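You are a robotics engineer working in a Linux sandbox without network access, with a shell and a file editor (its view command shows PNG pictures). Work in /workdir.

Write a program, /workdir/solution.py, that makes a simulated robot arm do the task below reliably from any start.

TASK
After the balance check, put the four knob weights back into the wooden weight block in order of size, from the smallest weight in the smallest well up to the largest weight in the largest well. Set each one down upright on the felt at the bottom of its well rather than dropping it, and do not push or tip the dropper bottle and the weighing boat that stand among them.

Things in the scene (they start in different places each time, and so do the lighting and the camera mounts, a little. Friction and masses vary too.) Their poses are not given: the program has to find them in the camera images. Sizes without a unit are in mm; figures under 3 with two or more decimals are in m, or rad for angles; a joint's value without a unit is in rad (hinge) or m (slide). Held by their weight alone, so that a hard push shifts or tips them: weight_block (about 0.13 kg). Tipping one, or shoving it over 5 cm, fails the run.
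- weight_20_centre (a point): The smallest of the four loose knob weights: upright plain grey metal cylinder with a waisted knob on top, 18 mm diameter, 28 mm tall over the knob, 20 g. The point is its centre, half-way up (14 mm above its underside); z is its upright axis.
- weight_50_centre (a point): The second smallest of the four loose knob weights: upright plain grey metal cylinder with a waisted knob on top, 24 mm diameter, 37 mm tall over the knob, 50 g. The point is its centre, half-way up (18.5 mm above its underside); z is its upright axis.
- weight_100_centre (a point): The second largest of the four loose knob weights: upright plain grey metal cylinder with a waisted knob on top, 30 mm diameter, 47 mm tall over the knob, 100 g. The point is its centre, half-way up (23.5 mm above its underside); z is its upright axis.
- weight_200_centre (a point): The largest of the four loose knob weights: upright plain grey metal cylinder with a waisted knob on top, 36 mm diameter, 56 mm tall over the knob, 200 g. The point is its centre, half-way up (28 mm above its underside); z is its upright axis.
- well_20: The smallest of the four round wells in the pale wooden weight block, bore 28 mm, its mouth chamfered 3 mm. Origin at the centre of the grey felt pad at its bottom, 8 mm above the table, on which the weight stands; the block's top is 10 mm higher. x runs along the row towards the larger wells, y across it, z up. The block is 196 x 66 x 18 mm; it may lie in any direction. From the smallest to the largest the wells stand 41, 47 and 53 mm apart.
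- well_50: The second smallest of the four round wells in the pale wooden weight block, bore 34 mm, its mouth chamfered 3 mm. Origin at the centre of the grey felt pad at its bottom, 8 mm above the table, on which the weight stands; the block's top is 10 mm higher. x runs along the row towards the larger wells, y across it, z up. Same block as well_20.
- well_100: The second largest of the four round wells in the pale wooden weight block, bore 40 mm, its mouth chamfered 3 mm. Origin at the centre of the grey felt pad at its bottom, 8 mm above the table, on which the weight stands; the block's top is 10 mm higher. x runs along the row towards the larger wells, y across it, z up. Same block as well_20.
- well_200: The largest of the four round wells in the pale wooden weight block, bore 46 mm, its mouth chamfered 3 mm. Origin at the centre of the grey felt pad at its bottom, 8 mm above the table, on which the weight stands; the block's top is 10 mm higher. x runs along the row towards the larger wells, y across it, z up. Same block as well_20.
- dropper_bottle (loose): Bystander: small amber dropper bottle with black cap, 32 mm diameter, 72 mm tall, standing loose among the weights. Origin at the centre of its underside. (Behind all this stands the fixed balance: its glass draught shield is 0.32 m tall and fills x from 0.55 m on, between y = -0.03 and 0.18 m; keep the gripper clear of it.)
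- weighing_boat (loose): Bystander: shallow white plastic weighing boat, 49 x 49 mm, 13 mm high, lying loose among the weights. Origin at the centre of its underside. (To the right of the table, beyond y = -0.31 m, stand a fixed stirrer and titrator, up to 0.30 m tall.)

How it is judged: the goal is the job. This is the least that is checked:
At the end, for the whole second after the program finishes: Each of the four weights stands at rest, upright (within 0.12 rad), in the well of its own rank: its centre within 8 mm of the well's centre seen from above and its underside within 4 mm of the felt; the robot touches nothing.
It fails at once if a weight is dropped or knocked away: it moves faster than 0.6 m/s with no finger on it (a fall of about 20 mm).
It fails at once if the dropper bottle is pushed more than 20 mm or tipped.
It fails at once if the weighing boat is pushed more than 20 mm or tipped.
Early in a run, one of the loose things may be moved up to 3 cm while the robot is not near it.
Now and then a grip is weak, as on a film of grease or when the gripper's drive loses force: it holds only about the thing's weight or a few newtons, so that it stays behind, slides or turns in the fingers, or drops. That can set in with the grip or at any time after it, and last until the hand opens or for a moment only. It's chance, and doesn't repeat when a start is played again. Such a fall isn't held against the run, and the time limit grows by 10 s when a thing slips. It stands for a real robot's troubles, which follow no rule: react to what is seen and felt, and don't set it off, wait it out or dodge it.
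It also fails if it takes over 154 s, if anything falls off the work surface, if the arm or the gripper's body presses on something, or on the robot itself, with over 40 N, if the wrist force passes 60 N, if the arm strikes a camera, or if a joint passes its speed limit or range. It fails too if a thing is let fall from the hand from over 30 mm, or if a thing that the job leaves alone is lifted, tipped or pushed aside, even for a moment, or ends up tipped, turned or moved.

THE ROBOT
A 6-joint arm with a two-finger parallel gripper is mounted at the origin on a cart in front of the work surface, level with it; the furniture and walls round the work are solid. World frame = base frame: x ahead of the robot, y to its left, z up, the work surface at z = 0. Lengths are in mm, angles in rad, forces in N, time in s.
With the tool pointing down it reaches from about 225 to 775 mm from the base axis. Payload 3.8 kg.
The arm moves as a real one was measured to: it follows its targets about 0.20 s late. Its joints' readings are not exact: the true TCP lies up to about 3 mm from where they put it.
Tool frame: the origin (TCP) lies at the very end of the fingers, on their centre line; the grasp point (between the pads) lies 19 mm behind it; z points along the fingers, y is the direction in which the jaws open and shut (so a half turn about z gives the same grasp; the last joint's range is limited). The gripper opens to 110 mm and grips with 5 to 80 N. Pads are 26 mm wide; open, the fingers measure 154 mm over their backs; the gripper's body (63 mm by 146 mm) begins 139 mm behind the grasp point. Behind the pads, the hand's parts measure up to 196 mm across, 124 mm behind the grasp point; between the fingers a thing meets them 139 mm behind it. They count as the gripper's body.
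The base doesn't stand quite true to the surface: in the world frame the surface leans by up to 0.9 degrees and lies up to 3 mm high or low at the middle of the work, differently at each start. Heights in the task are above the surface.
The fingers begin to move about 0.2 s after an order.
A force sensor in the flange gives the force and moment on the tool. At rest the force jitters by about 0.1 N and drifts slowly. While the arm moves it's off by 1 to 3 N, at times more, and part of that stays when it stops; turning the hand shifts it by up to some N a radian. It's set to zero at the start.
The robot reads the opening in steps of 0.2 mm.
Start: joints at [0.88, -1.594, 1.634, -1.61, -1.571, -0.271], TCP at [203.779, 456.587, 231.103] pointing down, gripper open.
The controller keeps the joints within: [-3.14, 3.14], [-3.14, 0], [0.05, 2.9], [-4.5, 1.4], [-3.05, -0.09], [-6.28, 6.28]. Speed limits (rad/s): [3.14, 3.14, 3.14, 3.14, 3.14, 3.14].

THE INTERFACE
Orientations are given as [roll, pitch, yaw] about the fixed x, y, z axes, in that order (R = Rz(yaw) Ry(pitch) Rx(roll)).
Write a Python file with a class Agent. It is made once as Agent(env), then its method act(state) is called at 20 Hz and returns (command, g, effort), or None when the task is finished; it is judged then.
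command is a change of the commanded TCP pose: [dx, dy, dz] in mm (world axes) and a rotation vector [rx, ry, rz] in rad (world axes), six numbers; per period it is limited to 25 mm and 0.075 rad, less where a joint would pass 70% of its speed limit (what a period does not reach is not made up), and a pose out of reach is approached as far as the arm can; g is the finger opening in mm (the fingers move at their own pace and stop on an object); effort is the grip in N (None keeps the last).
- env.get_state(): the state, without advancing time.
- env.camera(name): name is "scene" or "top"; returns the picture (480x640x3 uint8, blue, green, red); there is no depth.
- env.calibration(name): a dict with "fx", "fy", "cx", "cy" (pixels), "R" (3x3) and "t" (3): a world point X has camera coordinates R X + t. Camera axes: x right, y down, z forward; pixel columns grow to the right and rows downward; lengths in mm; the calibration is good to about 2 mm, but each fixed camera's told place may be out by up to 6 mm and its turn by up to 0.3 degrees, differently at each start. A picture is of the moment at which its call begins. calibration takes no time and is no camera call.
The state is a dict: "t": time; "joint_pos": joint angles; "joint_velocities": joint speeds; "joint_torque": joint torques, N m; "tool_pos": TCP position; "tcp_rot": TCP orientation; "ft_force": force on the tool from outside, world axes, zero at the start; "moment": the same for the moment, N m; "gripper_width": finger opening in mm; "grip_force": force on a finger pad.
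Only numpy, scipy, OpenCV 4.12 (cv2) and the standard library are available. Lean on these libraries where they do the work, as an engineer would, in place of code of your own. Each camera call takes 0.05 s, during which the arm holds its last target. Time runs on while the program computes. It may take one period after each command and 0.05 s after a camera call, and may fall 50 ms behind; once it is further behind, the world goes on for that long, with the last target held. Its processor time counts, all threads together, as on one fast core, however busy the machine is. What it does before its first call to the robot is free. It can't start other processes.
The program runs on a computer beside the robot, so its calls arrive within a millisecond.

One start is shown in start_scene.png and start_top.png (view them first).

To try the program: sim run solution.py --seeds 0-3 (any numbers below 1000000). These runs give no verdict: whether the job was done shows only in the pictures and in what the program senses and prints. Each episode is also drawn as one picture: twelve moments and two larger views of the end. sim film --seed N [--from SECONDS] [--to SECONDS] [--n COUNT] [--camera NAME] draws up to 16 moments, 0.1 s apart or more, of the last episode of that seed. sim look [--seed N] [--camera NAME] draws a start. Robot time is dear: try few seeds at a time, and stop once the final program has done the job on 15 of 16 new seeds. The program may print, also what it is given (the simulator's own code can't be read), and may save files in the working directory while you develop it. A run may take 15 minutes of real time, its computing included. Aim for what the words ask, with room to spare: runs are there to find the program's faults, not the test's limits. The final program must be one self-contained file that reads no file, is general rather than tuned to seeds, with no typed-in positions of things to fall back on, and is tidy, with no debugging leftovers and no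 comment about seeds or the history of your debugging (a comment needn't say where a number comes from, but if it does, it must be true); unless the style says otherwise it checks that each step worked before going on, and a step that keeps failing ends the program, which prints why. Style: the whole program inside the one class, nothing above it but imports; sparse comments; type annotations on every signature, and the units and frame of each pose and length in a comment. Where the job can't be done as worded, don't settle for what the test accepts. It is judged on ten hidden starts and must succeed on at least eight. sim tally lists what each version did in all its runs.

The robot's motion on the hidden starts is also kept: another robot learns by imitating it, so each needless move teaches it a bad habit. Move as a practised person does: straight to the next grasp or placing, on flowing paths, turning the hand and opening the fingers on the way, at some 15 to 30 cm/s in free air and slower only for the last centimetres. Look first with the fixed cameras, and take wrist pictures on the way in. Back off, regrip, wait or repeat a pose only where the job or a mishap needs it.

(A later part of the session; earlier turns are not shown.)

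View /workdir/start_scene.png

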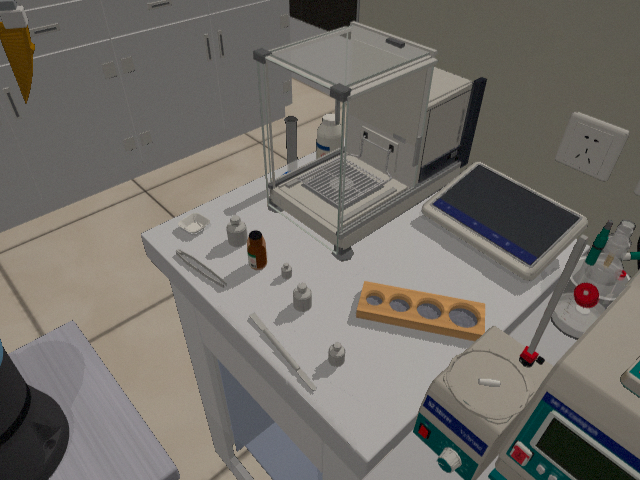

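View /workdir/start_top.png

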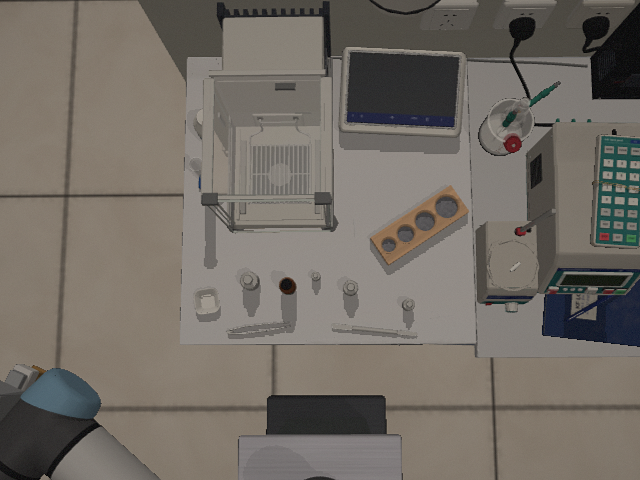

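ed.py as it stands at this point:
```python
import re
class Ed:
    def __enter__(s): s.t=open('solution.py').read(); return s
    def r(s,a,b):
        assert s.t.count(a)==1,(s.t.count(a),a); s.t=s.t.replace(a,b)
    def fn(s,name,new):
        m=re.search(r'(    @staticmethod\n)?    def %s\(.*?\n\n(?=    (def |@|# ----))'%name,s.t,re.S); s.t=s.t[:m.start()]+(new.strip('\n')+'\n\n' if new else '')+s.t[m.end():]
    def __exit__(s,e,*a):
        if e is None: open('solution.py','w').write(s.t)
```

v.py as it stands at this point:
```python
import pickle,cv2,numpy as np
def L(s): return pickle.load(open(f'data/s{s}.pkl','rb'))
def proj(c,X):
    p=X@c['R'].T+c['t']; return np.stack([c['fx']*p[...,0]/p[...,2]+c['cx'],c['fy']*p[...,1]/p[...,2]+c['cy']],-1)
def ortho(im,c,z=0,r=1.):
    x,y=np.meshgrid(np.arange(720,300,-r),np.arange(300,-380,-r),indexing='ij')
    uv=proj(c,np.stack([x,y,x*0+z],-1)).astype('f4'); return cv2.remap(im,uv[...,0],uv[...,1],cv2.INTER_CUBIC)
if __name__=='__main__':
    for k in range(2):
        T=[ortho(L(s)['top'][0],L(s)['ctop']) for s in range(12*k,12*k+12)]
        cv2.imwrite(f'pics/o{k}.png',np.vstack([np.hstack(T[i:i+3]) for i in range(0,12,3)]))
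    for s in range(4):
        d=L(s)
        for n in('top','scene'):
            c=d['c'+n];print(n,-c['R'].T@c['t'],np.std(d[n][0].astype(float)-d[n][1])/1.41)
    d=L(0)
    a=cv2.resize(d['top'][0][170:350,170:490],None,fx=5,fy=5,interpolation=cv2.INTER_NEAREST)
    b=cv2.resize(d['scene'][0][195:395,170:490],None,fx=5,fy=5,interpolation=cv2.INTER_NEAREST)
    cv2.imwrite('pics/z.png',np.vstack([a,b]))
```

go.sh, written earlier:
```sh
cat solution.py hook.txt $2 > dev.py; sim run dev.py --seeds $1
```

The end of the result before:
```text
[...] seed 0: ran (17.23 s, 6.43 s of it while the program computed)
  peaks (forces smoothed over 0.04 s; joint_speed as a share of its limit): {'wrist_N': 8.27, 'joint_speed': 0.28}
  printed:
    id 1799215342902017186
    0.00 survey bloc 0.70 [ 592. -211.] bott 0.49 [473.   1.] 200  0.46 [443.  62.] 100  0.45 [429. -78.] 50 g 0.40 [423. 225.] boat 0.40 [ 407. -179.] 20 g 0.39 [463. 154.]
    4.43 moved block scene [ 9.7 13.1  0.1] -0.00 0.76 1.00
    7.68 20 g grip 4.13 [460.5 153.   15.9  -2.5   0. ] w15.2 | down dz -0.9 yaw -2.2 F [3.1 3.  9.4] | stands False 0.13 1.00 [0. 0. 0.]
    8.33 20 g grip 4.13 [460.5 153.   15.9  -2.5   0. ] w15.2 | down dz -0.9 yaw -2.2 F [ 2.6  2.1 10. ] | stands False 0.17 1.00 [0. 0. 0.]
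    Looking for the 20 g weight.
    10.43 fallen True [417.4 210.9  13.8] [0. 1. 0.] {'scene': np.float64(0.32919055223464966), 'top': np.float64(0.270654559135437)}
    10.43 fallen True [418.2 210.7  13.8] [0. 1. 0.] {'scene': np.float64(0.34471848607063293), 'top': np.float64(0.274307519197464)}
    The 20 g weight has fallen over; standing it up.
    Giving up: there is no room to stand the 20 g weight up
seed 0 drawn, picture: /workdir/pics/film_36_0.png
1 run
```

```bash
cd /workdir; sim film --seed 0 --from 3.2 --to 8 --n 12 --camera scene; cat > lg.py <<'E'
import pickle,sys,numpy as np,glob
np.set_printoptions(precision=2,suppress=True,linewidth=200,threshold=99999)
f=sorted(glob.glob('data/r*%s.pkl'%sys.argv[1]))[-1];L=np.array(pickle.load(open(f,'rb'))[0])
print(L[(L[:,0]>float(sys.argv[2]))&(L[:,0]<float(sys.argv[3]))][:,[0,1,2,3,6,7,9,10,11,12,13,14]])
E
python3 lg.py 017186 3.3 7.7; ls -t pics | head -3
```

View /workdir/pics/film_36_0.png

```text
picture: /workdir/pics/part_0_0.png
[[   3.33  459.2   155.29   38.34   16.75   -2.55    3.14   -1.78   -0.59   40.01    0.     40.  ]
 [   3.38  459.8   154.27   32.36   16.05   -2.55    2.89   -1.63   -0.71   40.01    0.     40.  ]
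 [   3.43  460.11  153.69   27.43   15.89   -2.55    2.49   -1.42   -0.45   40.01    0.     40.  ]
 [   3.48  460.25  153.38   23.61   15.89   -2.55    2.44   -0.79   -0.34   40.01    0.     40.  ]
 [   3.53  460.31  153.22   20.87   15.89   -2.55    2.79   -0.75   -0.79   40.01    0.     40.  ]
 [   3.58  460.43  153.14   19.09   15.89   -2.55    2.56   -1.3    -0.34   40.01    0.     34.  ]
 [   3.63  460.4   153.1    17.83   15.89   -2.55    2.39   -1.59   -0.95   40.01    0.     28.  ]
 [   3.68  460.44  153.07   17.08   15.89   -2.55    2.69   -1.23   -0.27   40.01    0.     22.  ]
 [   3.73  460.45  153.07   16.61   15.89   -2.55    2.73   -1.26   -0.48   40.01    0.     16.  ]
 [   3.78  460.47  153.05   16.33   15.89   -2.55    2.62   -1.63   -0.3    40.01    0.      0.  ]
 [   3.83  460.49  153.05   16.16   15.89   -2.55    2.58   -1.57   -0.12   36.25    0.      0.  ]
 [   3.88  460.5   153.05   16.06   15.89   -2.55    2.69   -1.53   -0.13   31.12    0.      0.  ]
 [   3.93  460.51  153.05   16.     15.89   -2.55    2.51   -1.4    -0.46   25.31    0.      0.  ]
 [   3.98  460.5   153.05   15.95   15.89   -2.55    2.64   -1.48   -0.07   19.49    0.      0.  ]
 [   4.03  460.52  153.05   15.95   15.89   -2.55    2.32   -1.22    0.38   15.22   15.      0.  ]
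 [   4.08  460.52  153.05   15.94   15.89   -2.55    2.33   -1.36    0.4    15.22   15.      0.  ]
 [   4.13  460.53  153.05   15.94   17.58   -2.55    2.54   -1.52    0.73   15.22   15.      0.  ]
 [   4.23  460.53  153.05   15.94   20.77   -2.55    2.57   -1.34    0.42   15.22   15.      0.  ]
 [   4.28  460.44  153.05   16.04   26.08   -2.55    2.59   -1.33   -0.94   15.22   15.      0.  ]
 [   4.33  460.41  153.06   16.67   33.17   -2.55    2.34   -1.29   -1.11   15.22   15.      0.  ]
 [   4.38  460.35  153.07   18.2    41.15   -2.55    2.05   -1.35   -1.73   15.22   15.      0.  ]
 [   4.43  460.33  153.08   20.97   56.43   -2.55    2.48   -0.93   -1.74   15.22   15.      0.  ]
 [   4.53  460.51  152.89   29.97   63.25   -2.54    3.27   -0.75   -0.57   15.22   15.      0.  ]
 [   4.58  460.08  152.23   35.11   69.68   -2.54    3.3    -0.5    -2.3    15.22   15.      0.  ]
 [   4.63  459.02  150.22   41.83   75.95   -2.53    3.32   -0.03   -1.25   15.22   15.      0.  ]
 [   4.68  457.44  146.75   49.17   82.2    -2.53    2.83   -1.21   -0.15   15.22   15.      0.  ]
 [   4.73  455.24  141.8    56.42   93.59   -2.51    3.44   -0.67   -0.21   15.22   15.      0.  ]
 [   4.83  450.05  129.12   69.62   97.92   -2.5     2.96   -1.35   -0.05   15.22   15.      0.  ]
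 [   4.88  447.4   122.42   75.18  101.16   -2.49    3.2     0.29   -0.92   15.22   15.      0.  ]
 [   4.93  444.51  113.7    81.23  103.57   -2.48    3.2     0.48   -0.41   15.22   15.      0.  ]
 [   4.98  441.74  104.02   87.05  105.59   -2.47    3.33   -1.01    0.38   15.22   15.      0.  ]
 [   5.03  439.1    93.9    92.1   109.6    -2.45    3.03   -0.97   -0.06   15.22   15.      0.  ]
 [   5.13  434.68   73.8    99.55  111.51   -2.44    1.48   -1.96   -0.82   15.22   15.      0.  ]
 [   5.18  433.06   64.59  102.15  113.11   -2.43    1.7    -0.36   -0.89   15.22   15.      0.  ]
 [   5.23  431.98   53.53  104.69  114.17   -2.41    2.48   -0.92   -0.53   15.22   15.      0.  ]
 [   5.28  431.52   41.86  107.08  114.47   -2.4     2.42   -1.12   -0.79   15.22   15.      0.  ]
 [   5.33  431.72   30.22  109.2   112.01   -2.38    1.57   -0.64   -0.65   15.22   15.      0.  ]
 [   5.43  433.89    8.45  112.22  109.23   -2.37    1.96   -2.08   -0.44   15.22   15.      0.  ]
 [   5.48  435.8    -0.96  112.85  105.71   -2.35    0.8     0.17   -0.01   15.22   15.      0.  ]
 [   5.53  439.22  -11.51  112.71  101.86   -2.34    1.5    -0.73    0.38   15.22   15.      0.  ]
 [   5.58  443.63  -22.15  111.67   97.98   -2.33    0.79   -0.84    0.53   15.22   15.      0.  ]
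 [   5.63  448.75  -32.28  109.78   90.7    -2.31    0.56   -0.33    0.09   15.22   15.      0.  ]
 [   5.73  460.12  -50.03  104.5    87.34   -2.3     2.42   -1.94    0.71   15.22   15.      0.  ]
 [   5.78  465.94  -57.24  101.74   84.13   -2.29    0.41   -0.52    0.68   15.22   15.      0.  ]
 [   5.83  473.65  -64.89   98.51   80.98   -2.28    1.4    -0.81   -0.45   15.22   15.      0.  ]
 [   5.88  482.17  -72.34   95.01   77.84   -2.27    1.3    -1.6     0.53   15.22   15.      0.  ]
 [   5.93  491.07  -79.19   91.5    71.76   -2.25    1.98   -0.29    0.13   15.22   15.      0.  ]
 [   6.03  508.78  -90.79   84.94   68.94   -2.24    2.     -0.94   -0.56   15.22   15.      0.  ]
 [   6.08  517.04  -95.32   82.06   66.06   -2.23   -0.39    0.93   -0.65   15.22   15.      0.  ]
 [   6.13  527.16 -100.02   79.07   62.6    -2.23    0.03   -0.79   -0.29   15.22   15.      0.  ]
 [   6.18  537.92 -104.56   75.95   58.05   -2.22    0.84   -0.74    0.32   15.22   15.      0.  ]
 [   6.23  548.61 -108.67   72.75   52.46   -2.22    0.46   -1.05   -0.08   15.22   15.      0.  ]
 [   6.28  558.81 -112.22   69.36   46.53   -2.21    0.59   -0.61    0.03   15.22   15.      0.  ]
 [   6.33  567.96 -115.19   65.52   41.18   -2.21    1.51   -0.96    0.61   15.22   15.      0.  ]
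 [   6.38  575.57 -117.5    61.07   37.02   -2.21    1.94   -0.92    0.33   15.22   15.      0.  ]
 [   6.43  581.36 -119.19   56.1    34.     -2.21    1.59   -0.6    -0.23   15.22   15.      0.  ]
 [   6.48  585.4  -120.32   50.96   31.59   -2.21    1.3    -0.67   -0.12   15.22   15.      0.  ]
 [   6.53  588.07 -121.04   46.11   29.39   -2.21    1.07   -1.02   -0.4    15.22   15.      0.  ]
 [   6.58  589.77 -121.5    41.79   27.37   -2.21    1.06   -0.3    -0.43   15.22   15.      0.  ]
 [   6.63  590.84 -121.78   38.11   25.69   -2.21    1.01   -0.09   -0.27   15.22   15.      0.  ]
 [   6.68  591.54 -121.96   35.03   24.44   -2.21    1.72   -0.05   -0.17   15.22   15.      0.  ]
 [   6.73  591.96 -122.07   32.27   23.57   -2.21    1.23   -0.33   -0.31   15.22   15.      0.  ]
 [   6.78  592.2  -122.13   29.91   22.96   -2.21    0.52   -0.3    -0.35   15.22   15.      0.  ]
 [   6.83  592.35 -122.17   27.95   22.45   -2.21    0.77   -0.2    -0.39   15.22   15.      0.  ]
 [   6.88  592.45 -122.19   26.37   21.95   -2.21    1.05    0.16   -0.12   15.22   15.      0.  ]
 [   6.93  592.51 -122.21   25.12   21.45   -2.21    0.98    0.09    0.17   15.22   15.      0.  ]
 [   6.98  592.55 -122.22   24.14   20.95   -2.21    0.73   -0.01    0.01   15.22   15.      0.  ]
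 [   7.03  592.59 -122.24   23.34   20.45   -2.21    1.06   -0.67   -0.34   15.22   15.      0.  ]
 [   7.08  592.61 -122.24   22.65   19.95   -2.21    1.03   -0.18   -0.25   15.22   15.      0.  ]
 [   7.13  592.62 -122.24   22.03   19.44   -2.21    0.58    0.04    0.12   15.22   15.      0.  ]
 [   7.18  592.64 -122.25   21.47   21.77   -2.21   -0.09    0.31    3.28   15.22   15.     32.  ]
 [   7.23  592.84 -122.34   21.23   21.77   -2.21   -0.65    1.05    8.78   15.22   15.03   32.  ]
 [   7.28  592.97 -122.38   21.21   21.77   -2.21   -0.56    0.97    8.47   15.22   15.03   32.  ]
 [   7.33  592.95 -122.38   21.37   21.77   -2.21    0.25    0.22    4.26   15.22   15.01   32.  ]
 [   7.38  592.85 -122.35   21.48   21.77   -2.21    1.21   -0.44    1.65   15.22   15.     32.  ]
 [   7.43  592.75 -122.3    21.51   21.77   -2.21    1.13   -0.17   -0.15   23.6     0.     32.  ]
 [   7.48  592.7  -122.27   21.56   22.04   -2.21    1.36   -0.11   -0.21   29.07    0.     32.  ]
 [   7.53  592.69 -122.27   21.64   23.25   -2.21    1.29   -0.1    -0.18   30.95    0.     32.  ]
 [   7.58  592.67 -122.26   21.7    26.07   -2.21    1.51   -0.13   -0.19   31.64    0.     32.  ]
 [   7.63  592.6  -122.23   21.87   30.68   -2.21    1.34   -0.09   -0.39   31.81    0.     32.  ]
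 [   7.68  592.59 -122.22   22.47   36.72   -2.21    1.12   -0.1    -0.63   31.98    0.     32.  ]]
part_0_0.png
film_36_0.png
z.png
```

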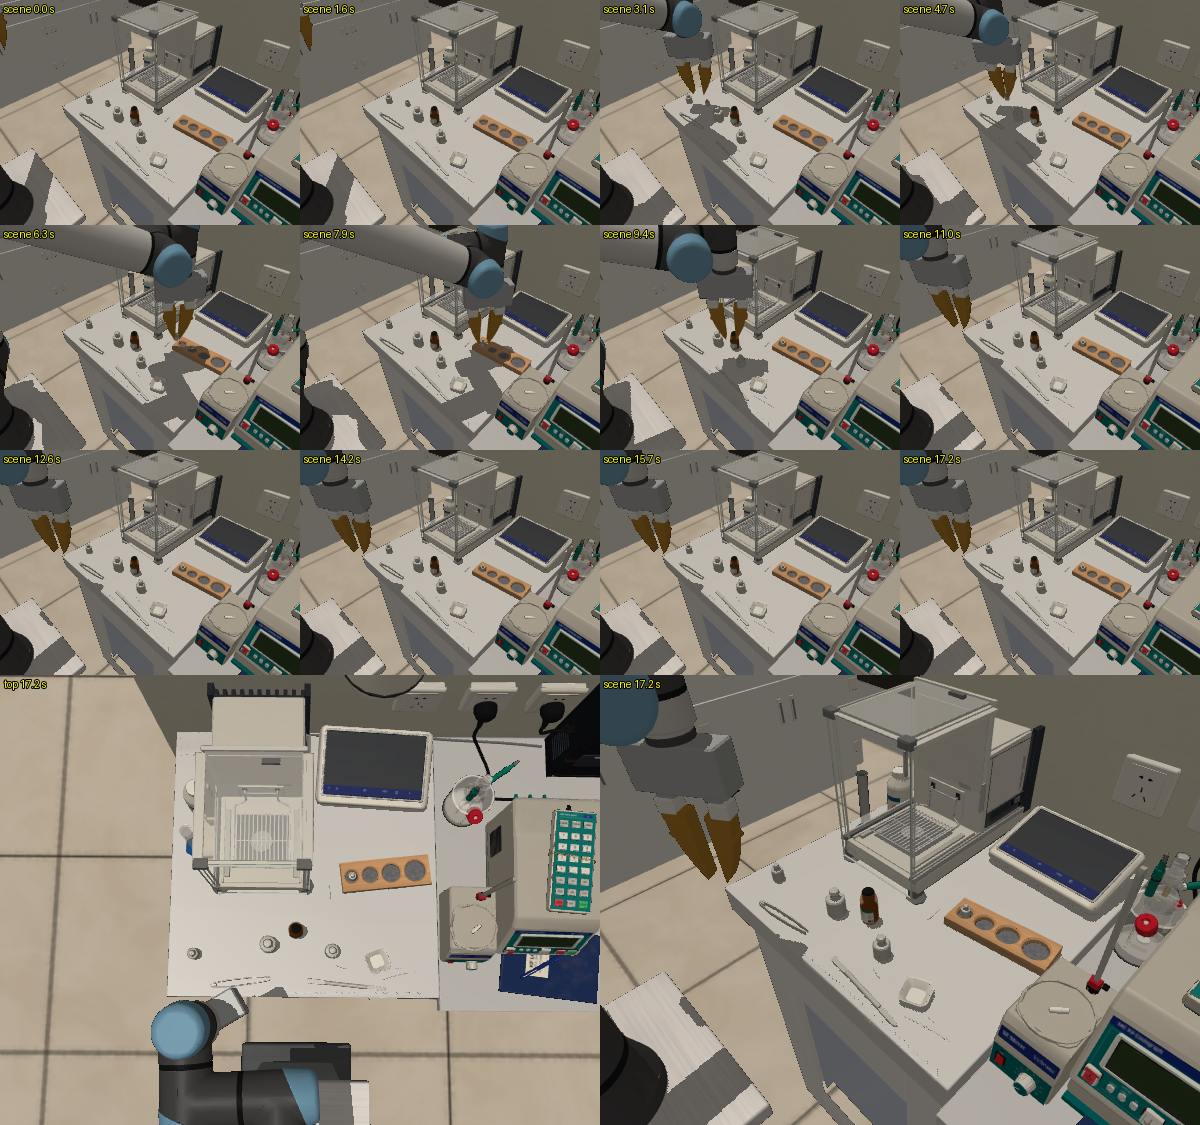

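```bash
cd /workdir; python3 - <<'E'
from ed import *
with Ed() as e:
    e.r("if abs(widths[-1] - 2 * weight.radius) > 3:","if not -5.5 < widths[-1] - 2 * weight.radius < 2:  # the soft fingers give a little")
E
cat > trust.txt <<'E'
    def _stands_there(s,w,v):
        s.P(w.name,s.g); s.V[-1]+=(dict(k=w.rank,corr=s.correction,things=[(t.pos,t.rot) for t in s.things]),)
        w.seen={};return True
E
sh go.sh 0 trust.txt;  sh go.sh 20 trust.txt; sh go.sh 5 trust.txt;  sh go.sh 23 trust.txt
cat > zv.py <<'E'
from v import *
import glob,sys
T=[]
for f in sorted(glob.glob('data/r1*.pkl'))[-int(sys.argv[1]):]:
    Lg,V,told=pickle.load(open(f,'rb'))
    for n,st,im,*_ in V[2:]:
        if n!='scene' or st['tool_pos'][0]<330: continue
        u=proj(told[n],np.r_[st['tool_pos'][:2],35]);T.append(cv2.convertScaleAbs(cv2.resize(cv2.getRectSubPix(im,(80,70),tuple(u.round()+.5)),None,fx=5,fy=5,interpolation=2),alpha=1.4))
T+=[T[0]*0]*(-len(T)%4)
cv2.imwrite('pics/z.png',np.vstack([np.hstack(T[i:i+4]) for i in range(0,len(T),4)]))
E
python3 zv.py 4
```

View /workdir/pics/z.png

```text
seed 0: ran (29.47 s, 1.22 s of it while the program computed)
  peaks (forces smoothed over 0.04 s; joint_speed as a share of its limit): {'wrist_N': 8.95, 'joint_speed': 0.25}
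  printed:
    id 1799215575583946523
    0.00 survey bloc 0.70 [ 592. -211.] bott 0.49 [473.   1.] 200  0.46 [443.  62.] 100  0.45 [429. -78.] 50 g 0.40 [423. 225.] boat 0.40 [ 407. -179.] 20 g 0.39 [463. 154.]
    4.52 moved block scene [ 9.7 13.1  0.1] -0.00 0.76 1.00
    7.77 20 g weight grip 4.22 [460.4 152.9  15.9  -2.5   0. ] w15.2 | down dz -0.8 yaw -2.2
    15.07 50 g weight grip 10.97 [420.7 224.3  18.9  -2.2   0. ] w21.5 | down dz -0.9 yaw -1.8
    20.32 100 g weight grip 17.27 [427.7 -77.4  18.5  -1.8   0. ] w27.7 | down dz -0.4 yaw -1.9
    27.37 200 g weight grip 23.22 [441.3  61.5  20.3  -1.8   0. ] w33.9 | down dz -1.6 yaw -1.8
    All four weights stand in their wells.
seed 0 drawn, picture: /workdir/pics/film_37_0.png
1 run
seed 20: ran (27.66 s, 1.16 s of it while the program computed)
  peaks (forces smoothed over 0.04 s; joint_speed as a share of its limit): {'wrist_N': 27.31, 'joint_speed': 0.24}
  printed:
    id 1799215615222419195
    0.00 survey bloc 0.69 [ 577. -209.] bott 0.49 [413. 205.] 200  0.33 [431.  57.] 100  0.30 [ 408. -177.] 50 g 0.28 [463. 141.] boat 0.41 [470. -13.] 20 g 0.18 [434. -72.]
    1.61 moved 20 g weight top [ 4.5 14.2 -0.1] 0.00 0.21 1.00
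    1.91 moved 20 g weight scene [ -4.6 -14.    0.1] 0.00 0.35 1.00
    3.41 moved 20 g weight top [ 5.4 13.4 -0. ] 0.00 0.21 1.00
    3.71 moved 20 g weight scene [ -5.1 -14.1   0.1] 0.00 0.36 1.00
    5.11 moved 50 g weight top [-19.   -8.5  -0. ] 0.00 0.37 1.00
    6.51 moved 50 g weight scene [-2.1 -3.6  0. ] 0.00 0.34 1.00
    8.01 20 g weight grip 5.11 [435.5 -68.3  14.2  -2.2   0. ] w15.0 | down dz 0.6 yaw -1.6
    14.91 50 g weight grip 11.16 [443.5 132.3  15.1  -1.7   0. ] w21.5 | down dz 1.8 yaw -1.8
    19.86 100 g weight grip 17.06 [ 408.5 -173.2   18.1   -2.     0. ] w27.7 | down dz 0.3 yaw -1.9
    25.56 200 g weight grip 22.66 [431.7  60.4  17.6  -1.9   0. ] w34.0 | down dz 21.0 yaw -2.0
    All four weights stand in their wells.
seed 20 drawn, picture: /workdir/pics/film_38_20.png
1 run
seed 5: ran (29.02 s, 1.12 s of it while the program computed)
  peaks (forces smoothed over 0.04 s; joint_speed as a share of its limit): {'wrist_N': 10.06, 'joint_speed': 0.39}
  printed:
    id 1799215655029161076
    0.00 survey bloc 0.71 [ 595. -200.] bott 0.48 [435.  79.] 200  0.47 [ 408. -169.] 100  0.48 [408. 211.] 50 g 0.39 [463.  -2.] boat 0.31 [435. -77.] 20 g 0.32 [453. 154.]
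    3.07 moved 50 g weight scene [ 18.6 -13.4  -0.1] 0.00 0.46 1.00
    8.42 20 g weight grip 4.07 [452.8 155.2  14.3  -1.8   0. ] w15.2 | down dz -9.0 yaw -2.2
    13.67 50 g weight grip 10.67 [482.5 -14.7  15.1  -2.7   0. ] w20.9 | down dz -1.4 yaw -2.8
    18.37 moved bottle scene [-3.2 -4.3  0. ] 0.00 0.43 0.96
    19.37 moved bottle scene [ 2.6  3.9 -0. ] 0.00 0.48 1.00
    21.37 100 g weight grip 16.87 [408.  212.6  17.   -2.5   0. ] w27.5 | down dz -3.1 yaw -2.5
    26.92 200 g weight grip 23.72 [ 407.9 -168.4   16.6   -2.5    0. ] w33.9 | down dz 0.8 yaw -2.5
    All four weights stand in their wells.
seed 5 drawn, picture: /workdir/pics/film_39_5.png
1 run
seed 23: ran (29.25 s, 1.25 s of it while the program computed)
  peaks (forces smoothed over 0.04 s; joint_speed as a share of its limit): {'wrist_N': 11.43, 'joint_speed': 0.34}
  printed:
    id 1799215707210697700
    0.00 survey bloc 0.73 [ 593. -203.] bott 0.52 [464. 145.] 200  0.40 [418. 222.] 100  0.34 [427. -68.] 50 g 0.24 [466.   3.] boat 0.42 [ 411. -186.] 20 g 0.35 [428.  69.]
    7.45 20 g weight grip 4.40 [428.5  70.4  13.5  -2.    0. ] w15.2 | down dz -0.8 yaw -2.1
    7.75 moved 100 g weight top [-13.   -9.5   0. ] 0.00 0.32 1.00
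    13.00 50 g weight grip 9.90 [467.3   5.   16.7  -2.7   0. ] w21.5 | down dz -0.1 yaw -3.6
    18.75 100 g weight grip 15.65 [415.  -75.5  18.1  -2.7   0. ] w27.7 | down dz 0.3 yaw -3.4
    27.15 200 g weight grip 22.45 [419.4 223.3  16.7  -2.5   0. ] w33.9 | down dz 0.8 yaw -1.4
    All four weights stand in their wells.
seed 23 drawn, picture: /workdir/pics/film_40_23.png
1 run
```

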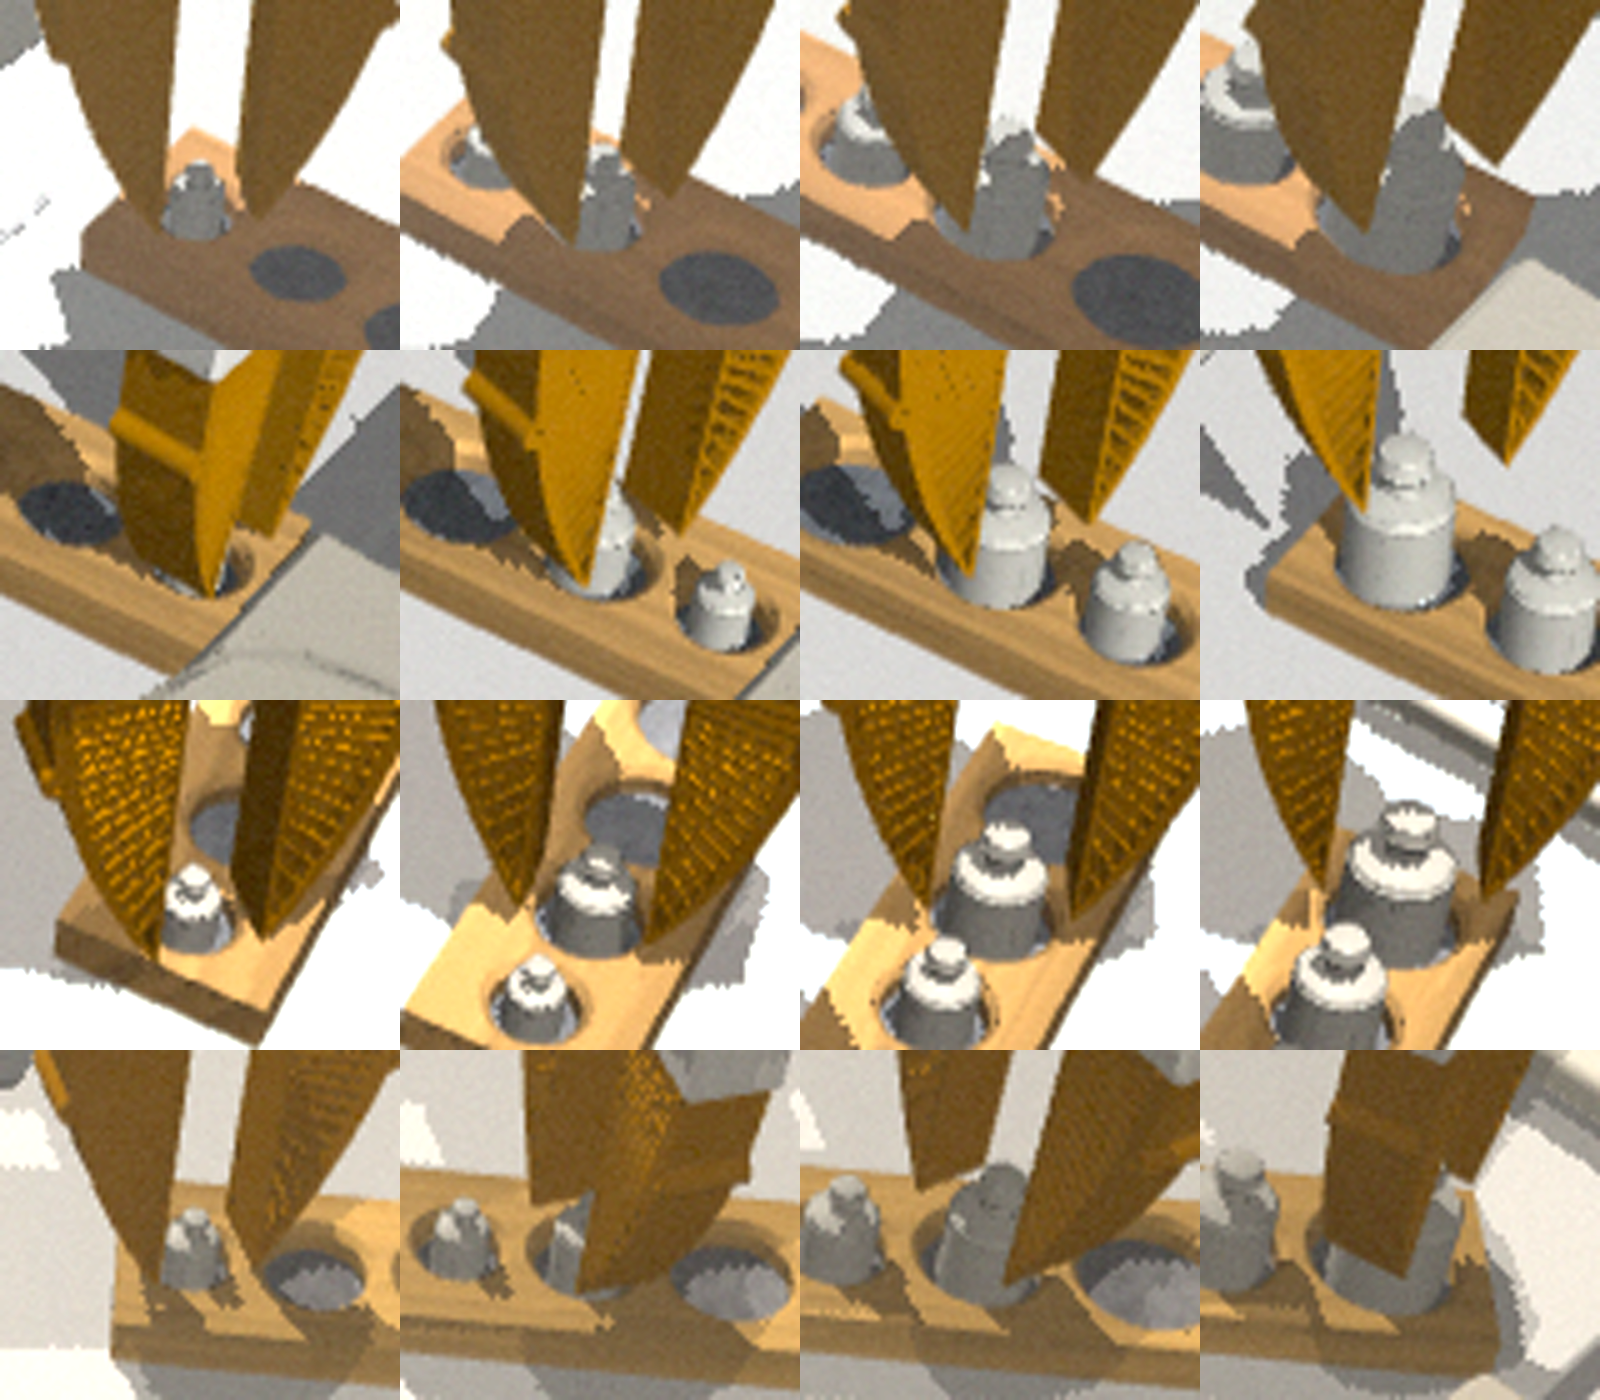

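```bash
cd /workdir; python3 lg.py 419195 22.5 25.7; python3 lg.py 161076 6.7 8.3;python3 lg.py 161076 20.2 21.2
```

```text
[[  22.51  431.64   60.41   17.62   17.57   -1.87   -0.92    0.2     0.43   37.45    0.      0.  ]
 [  22.56  431.66   60.4    17.61   17.57   -1.87   -1.16    0.41    1.45   34.03   15.      0.  ]
 [  22.61  431.67   60.41   17.62   17.57   -1.87   -1.2     0.55    1.57   34.03   15.      0.  ]
 [  22.66  431.67   60.41   17.61   19.26   -1.87   -1.38    0.35    1.57   34.03   15.      0.  ]
 [  22.76  431.66   60.41   17.6    22.45   -1.87   -0.86    0.16    0.98   34.71    6.43    0.  ]
 [  22.81  431.61   60.41   17.72   27.76   -1.87   -0.29    0.14   -0.37   34.88    5.79    0.  ]
 [  22.86  431.58   60.41   18.36   34.85   -1.87   -0.16    0.1    -0.92   34.88    5.7     0.  ]
 [  22.91  431.52   60.42   19.9    42.65   -1.87   -0.09    0.26   -0.98   34.88    5.69    0.  ]
 [  22.96  431.49   60.42   22.68   49.78   -1.87    0.19    0.19   -1.09   34.71    5.69    0.  ]
 [  23.01  431.5    60.31   26.83   55.35   -1.87   -0.98    0.72   -2.01   34.54    5.69    0.  ]
 [  23.06  431.5    60.     32.12   59.19   -1.87   -0.24    0.55   -1.58   34.37    5.69    0.  ]
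 [  23.11  431.45   58.96   38.04   61.61   -1.87   -0.03    0.74   -1.09   34.03    5.69    0.  ]
 [  23.16  431.15   56.7    43.87   64.75   -1.88    0.51    1.23   -2.24   32.32   15.01    0.  ]
 [  23.26  429.84   47.78   53.35   66.31   -1.88    0.27    0.47   -0.96   32.32   15.      0.  ]
 [  23.31  428.99   41.81   56.61   67.93   -1.89   -0.46    3.06   -2.07   32.32   14.99    0.  ]
 [  23.36  428.06   32.87   59.41   69.63   -1.89   -1.22    1.27   -2.45   32.32   14.99    0.  ]
 [  23.41  427.33   22.48   61.85   71.4    -1.89   -0.71    1.03   -1.59   32.32   14.99    0.  ]
 [  23.46  426.95   11.57   64.     73.25   -1.9    -0.98    0.6    -1.57   32.32   14.99    0.  ]
 [  23.51  427.06    0.5    65.98   75.16   -1.9    -1.02    0.45   -1.67   32.32   14.99    0.  ]
 [  23.56  427.76  -10.58   67.88   77.14   -1.91   -1.43    0.86   -2.1    32.32   14.99    0.  ]
 [  23.61  429.14  -21.58   69.7    79.17   -1.91   -1.01    0.36   -1.64   32.32   14.99    0.  ]
 [  23.66  431.31  -32.42   71.62   83.3    -1.92   -0.17    0.33   -1.63   32.32   14.99    0.  ]
 [  23.76  437.6   -52.62   75.4    85.37   -1.92   -0.89   -1.04   -1.92   32.32   14.99    0.  ]
 [  23.81  441.26  -61.14   77.05   87.42   -1.93   -2.55    1.32   -2.17   32.32   14.99    0.  ]
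 [  23.86  446.93  -70.54   79.18   89.43   -1.93   -0.68   -0.12   -1.99   32.32   14.99    0.  ]
 [  23.91  453.8   -79.94   81.47   91.4    -1.93   -1.08   -0.3    -2.2    32.32   14.99    0.  ]
 [  23.96  461.36  -88.69   83.69   93.32   -1.94   -1.19   -0.41   -1.69   32.32   14.99    0.  ]
 [  24.01  469.51  -96.68   85.86   95.19   -1.94   -0.61   -0.65   -2.38   32.32   14.99    0.  ]
 [  24.06  478.2  -103.88   87.95   96.99   -1.94   -0.4    -0.19   -2.51   32.32   14.99    0.  ]
 [  24.11  487.39 -110.32   90.     98.65   -1.95   -0.34   -0.79   -1.59   32.32   14.99    0.  ]
 [  24.16  497.01 -116.06   91.98   99.16   -1.95    0.1    -0.51   -1.89   32.32   14.99    0.  ]
 [  24.26  516.36 -125.35   95.57   96.37   -1.95    0.64   -0.59   -1.62   32.32   14.99    0.  ]
 [  24.31  524.97 -128.72   96.76   91.14   -1.95   -1.79    0.4    -2.59   32.32   14.99    0.  ]
 [  24.36  534.69 -131.94   97.56   83.96   -1.96    0.12   -0.39   -1.49   32.32   14.99    0.  ]
 [  24.41  543.85 -134.71   97.2    75.74   -1.96    0.92    0.25   -1.14   32.32   14.99    0.  ]
 [  24.46  551.29 -136.78   95.13   67.33   -1.96    1.16    0.26   -0.5    32.32   14.99    0.  ]
 [  24.51  556.78 -138.2    91.29   59.38   -1.96    0.39    0.61   -0.91   32.32   14.99    0.  ]
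 [  24.56  560.53 -139.12   85.92   52.43   -1.96   -0.02    0.09   -1.05   32.32   14.99    0.  ]
 [  24.61  562.93 -139.68   79.44   46.91   -1.96    0.36    0.44   -0.63   32.32   14.99    0.  ]
 [  24.66  564.45 -140.02   72.45   42.86   -1.96    0.61    0.39   -1.94   32.32   14.99    0.  ]
 [  24.71  565.39 -140.23   65.48   39.92   -1.96    0.18   -0.46   -1.62   32.32   14.99    0.  ]
 [  24.76  565.91 -140.34   58.93   37.53   -1.96   -0.06    0.28   -1.82   32.32   14.99    0.  ]
 [  24.81  566.21 -140.37   53.19   35.33   -1.96   -0.65    0.17   -2.23   32.32   14.99    0.  ]
 [  24.86  566.9  -140.69   49.27   49.57   -1.96   -6.53    3.12   30.26   32.66   15.02   50.  ]
 [  24.91  567.6  -140.97   46.37   49.57   -1.96   -6.85    2.96   28.32   33.     15.07   50.  ]
 [  24.96  567.54 -140.95   44.54   49.57   -1.96   -6.09    2.03   25.65   33.17   15.     50.  ]
 [  25.01  567.38 -140.85   45.23   49.57   -1.96   -2.09    0.36    7.64   33.     15.01   50.  ]
 [  25.06  567.   -140.64   46.02   49.57   -1.96   -0.7     0.31   -2.46   33.     15.01   50.  ]
 [  25.11  566.83 -140.54   46.96   49.57   -1.96    0.01    0.24   -0.23   41.38    0.     50.  ]
 [  25.16  566.91 -140.56   47.91   49.85   -1.96    0.22    0.17   -0.08   47.03    0.     50.  ]
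 [  25.21  566.91 -140.57   48.54   51.06   -1.96    0.09    0.43    0.17   48.91    0.     50.  ]
 [  25.26  566.89 -140.56   48.95   53.87   -1.96    0.17    0.48    0.24   49.59    0.     50.  ]
 [  25.31  566.87 -140.54   49.36   58.56   -1.96    0.21    0.42   -0.42   49.93    0.     50.  ]
 [  25.36  566.81 -140.51   50.07   64.85   -1.96    0.23    0.14   -0.64   49.93    0.     50.  ]
 [  25.41  566.75 -140.48   51.49   72.07   -1.96   -0.36   -0.08   -1.22   49.93    0.     50.  ]
 [  25.46  566.71 -140.46   53.97   79.57   -1.96   -0.12   -0.29   -0.91   49.93    0.     50.  ]
 [  25.51  566.72 -140.47   57.71   86.93   -1.96   -0.11    0.12   -0.16   49.93    0.     50.  ]
 [  25.56  566.77 -140.5    62.61   93.96   -1.96    0.11    0.43   -0.92   49.93    0.     50.  ]
 [  25.66  567.03 -140.63   74.24  100.77   -1.96   -0.73    0.1    -0.08   49.93    0.     50.  ]]
[[   6.72  522.62 -214.56   35.06   23.9    -2.17    0.67   -0.71    0.44   16.42    2.77    0.  ]
 [   6.77  522.88 -214.99   32.4    22.65   -2.17    0.47   -0.55    0.22   16.42    2.77    0.  ]
 [   6.82  523.04 -215.24   29.97   21.79   -2.17    0.71   -0.29    0.27   16.42    2.77    0.  ]
 [   6.87  523.12 -215.39   27.82   21.17   -2.17    0.49    0.13   -0.57   16.42    2.77    0.  ]
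 [   6.92  523.16 -215.48   25.98   20.66   -2.17    0.61   -0.12   -0.46   16.42    2.77    0.  ]
 [   6.97  523.19 -215.53   24.47   20.16   -2.17    0.68    0.26   -0.35   16.42    2.77    0.  ]
 [   7.02  523.21 -215.57   23.27   19.66   -2.17    0.66    0.01   -0.43   16.42    2.77    0.  ]
 [   7.07  523.23 -215.59   22.31   19.16   -2.17    0.38   -0.1    -0.2    16.42    2.77    0.  ]
 [   7.12  523.25 -215.61   21.52   18.66   -2.17    0.34   -0.43   -0.07   16.42    2.77    0.  ]
 [   7.17  523.26 -215.62   20.84   18.16   -2.17    0.15   -0.2     0.18   16.42    2.77    0.  ]
 [   7.22  523.27 -215.62   20.22   17.65   -2.17    0.46   -0.65   -0.03   16.42    2.77    0.  ]
 [   7.27  523.27 -215.63   19.65   17.12   -2.17    0.84   -0.77    0.11   16.42    2.77    0.  ]
 [   7.32  523.28 -215.63   19.11   16.54   -2.17    0.3    -0.3     0.2    16.42    2.77    0.  ]
 [   7.37  523.28 -215.64   18.58   15.89   -2.17    0.61   -0.42   -0.12   16.42    2.77    0.  ]
 [   7.42  523.29 -215.64   18.06   15.2    -2.17    0.2    -0.38    0.01   16.42    2.77    0.  ]
 [   7.47  523.29 -215.64   17.51   14.46   -2.17    0.46   -0.36    0.36   16.42    2.77    0.  ]
 [   7.52  523.31 -215.66   16.96   13.71   -2.17    0.52    0.02    0.49   16.42    2.77    0.  ]
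 [   7.57  523.31 -215.66   16.34   12.96   -2.17    0.45   -0.24    0.55   16.42    2.77    0.  ]
 [   7.62  523.31 -215.66   15.69   12.21   -2.17    0.31   -0.57    0.31   16.42    2.77    0.  ]
 [   7.67  523.31 -215.66   15.     11.46   -2.17    0.2     0.03    0.33   16.42    2.77    0.  ]
 [   7.72  523.31 -215.66   14.29   10.71   -2.17    0.2    -0.23    0.3    16.59    2.77    0.  ]
 [   7.77  523.31 -215.65   13.57    9.96   -2.17    0.56   -0.16    0.92   16.59    2.9     0.  ]
 [   7.82  523.34 -215.69   12.88    9.21   -2.17    0.23   -0.1     1.42   16.76    3.03    0.  ]
 [   7.87  523.4  -215.73   12.2     8.46   -2.17    0.63   -0.45    2.26   16.93    3.17    0.  ]
 [   7.92  523.49 -215.83   11.55   11.85   -2.17    1.17   -0.88    3.4    17.1     3.39   32.  ]
 [   7.97  523.58 -215.9    10.96   11.85   -2.17   -0.4     0.98   10.2    14.54   16.24   32.  ]
 [   8.02  523.7  -215.94   10.85   11.85   -2.17   -0.83    1.22   10.97   14.71   16.23   32.  ]
 [   8.07  523.65 -215.9    11.1    11.85   -2.17   -0.11    0.37    6.27   14.54   16.06   32.  ]
 [   8.12  523.56 -215.85   11.32   11.85   -2.17    0.59   -0.27    2.41   14.54   15.97   32.  ]
 [   8.17  523.59 -215.86   11.56   11.85   -2.17    1.53   -0.5     4.27   23.09    4.27   32.  ]
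 [   8.22  523.87 -216.07   12.07   12.13   -2.17    1.33   -0.95    9.67   28.73    4.76   32.  ]
 [   8.27  524.01 -216.17   12.41   13.34   -2.17    1.48   -0.66    8.03   30.78    4.01   32.  ]]
[[  20.22  608.91 -195.99   26.63   22.24   -2.51    1.51   -0.04   -0.7    27.53   14.99    0.  ]
 [  20.27  608.93 -196.     25.36   21.74   -2.51    1.4    -0.42   -0.48   27.53   14.99    0.  ]
 [  20.32  608.94 -196.01   24.35   21.24   -2.51    1.36   -0.24   -0.59   27.53   14.99    0.  ]
 [  20.37  608.95 -196.02   23.54   20.74   -2.51    1.11   -0.25   -0.74   27.53   14.99    0.  ]
 [  20.42  608.97 -196.02   22.85   20.24   -2.51    1.22   -0.58   -0.84   27.53   14.99    0.  ]
 [  20.47  608.97 -196.02   22.23   19.74   -2.51    1.43   -0.11   -0.46   27.53   14.99    0.  ]
 [  20.52  608.98 -196.03   21.66   19.2    -2.51    1.84    0.2    -0.69   27.53   14.99    0.  ]
 [  20.57  608.98 -196.03   21.12   18.62   -2.51    1.87   -0.28   -0.19   27.53   14.99    0.  ]
 [  20.62  608.98 -196.03   20.58   17.98   -2.51    1.72   -0.45   -0.58   27.53   14.99    0.  ]
 [  20.67  608.99 -196.03   20.05   17.28   -2.51    1.4    -0.53   -0.71   27.53   14.99    0.  ]
 [  20.72  608.99 -196.05   19.51   19.81   -2.51    0.61   -0.45    3.51   27.53   15.01   44.  ]
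 [  20.77  609.17 -196.15   19.27   19.81   -2.51   -0.11    0.41    8.57   27.53   15.02   44.  ]
 [  20.82  609.31 -196.21   19.23   19.81   -2.51   -0.38    0.32    8.79   27.53   15.02   44.  ]
 [  20.87  609.27 -196.2    19.38   19.81   -2.51    0.48   -0.08    5.05   27.53   15.01   44.  ]
 [  20.92  609.2  -196.16   19.5    19.81   -2.51    1.16   -0.38    2.39   27.53   15.     44.  ]
 [  20.97  609.13 -196.13   19.55   19.81   -2.51    1.31   -0.38    0.55   35.74    0.     44.  ]
 [  21.02  609.09 -196.1    19.59   20.09   -2.51    1.21   -0.7     0.84   41.21    0.     44.  ]
 [  21.07  609.08 -196.09   19.66   21.3    -2.51    1.61   -0.49    0.78   42.92    0.     44.  ]
 [  21.12  609.06 -196.07   19.73   24.11   -2.51    1.42   -0.37    0.59   43.61    0.     44.  ]
 [  21.17  608.99 -196.05   19.9    28.8    -2.51    1.79   -0.68    0.5    43.95    0.     44.  ]]
```

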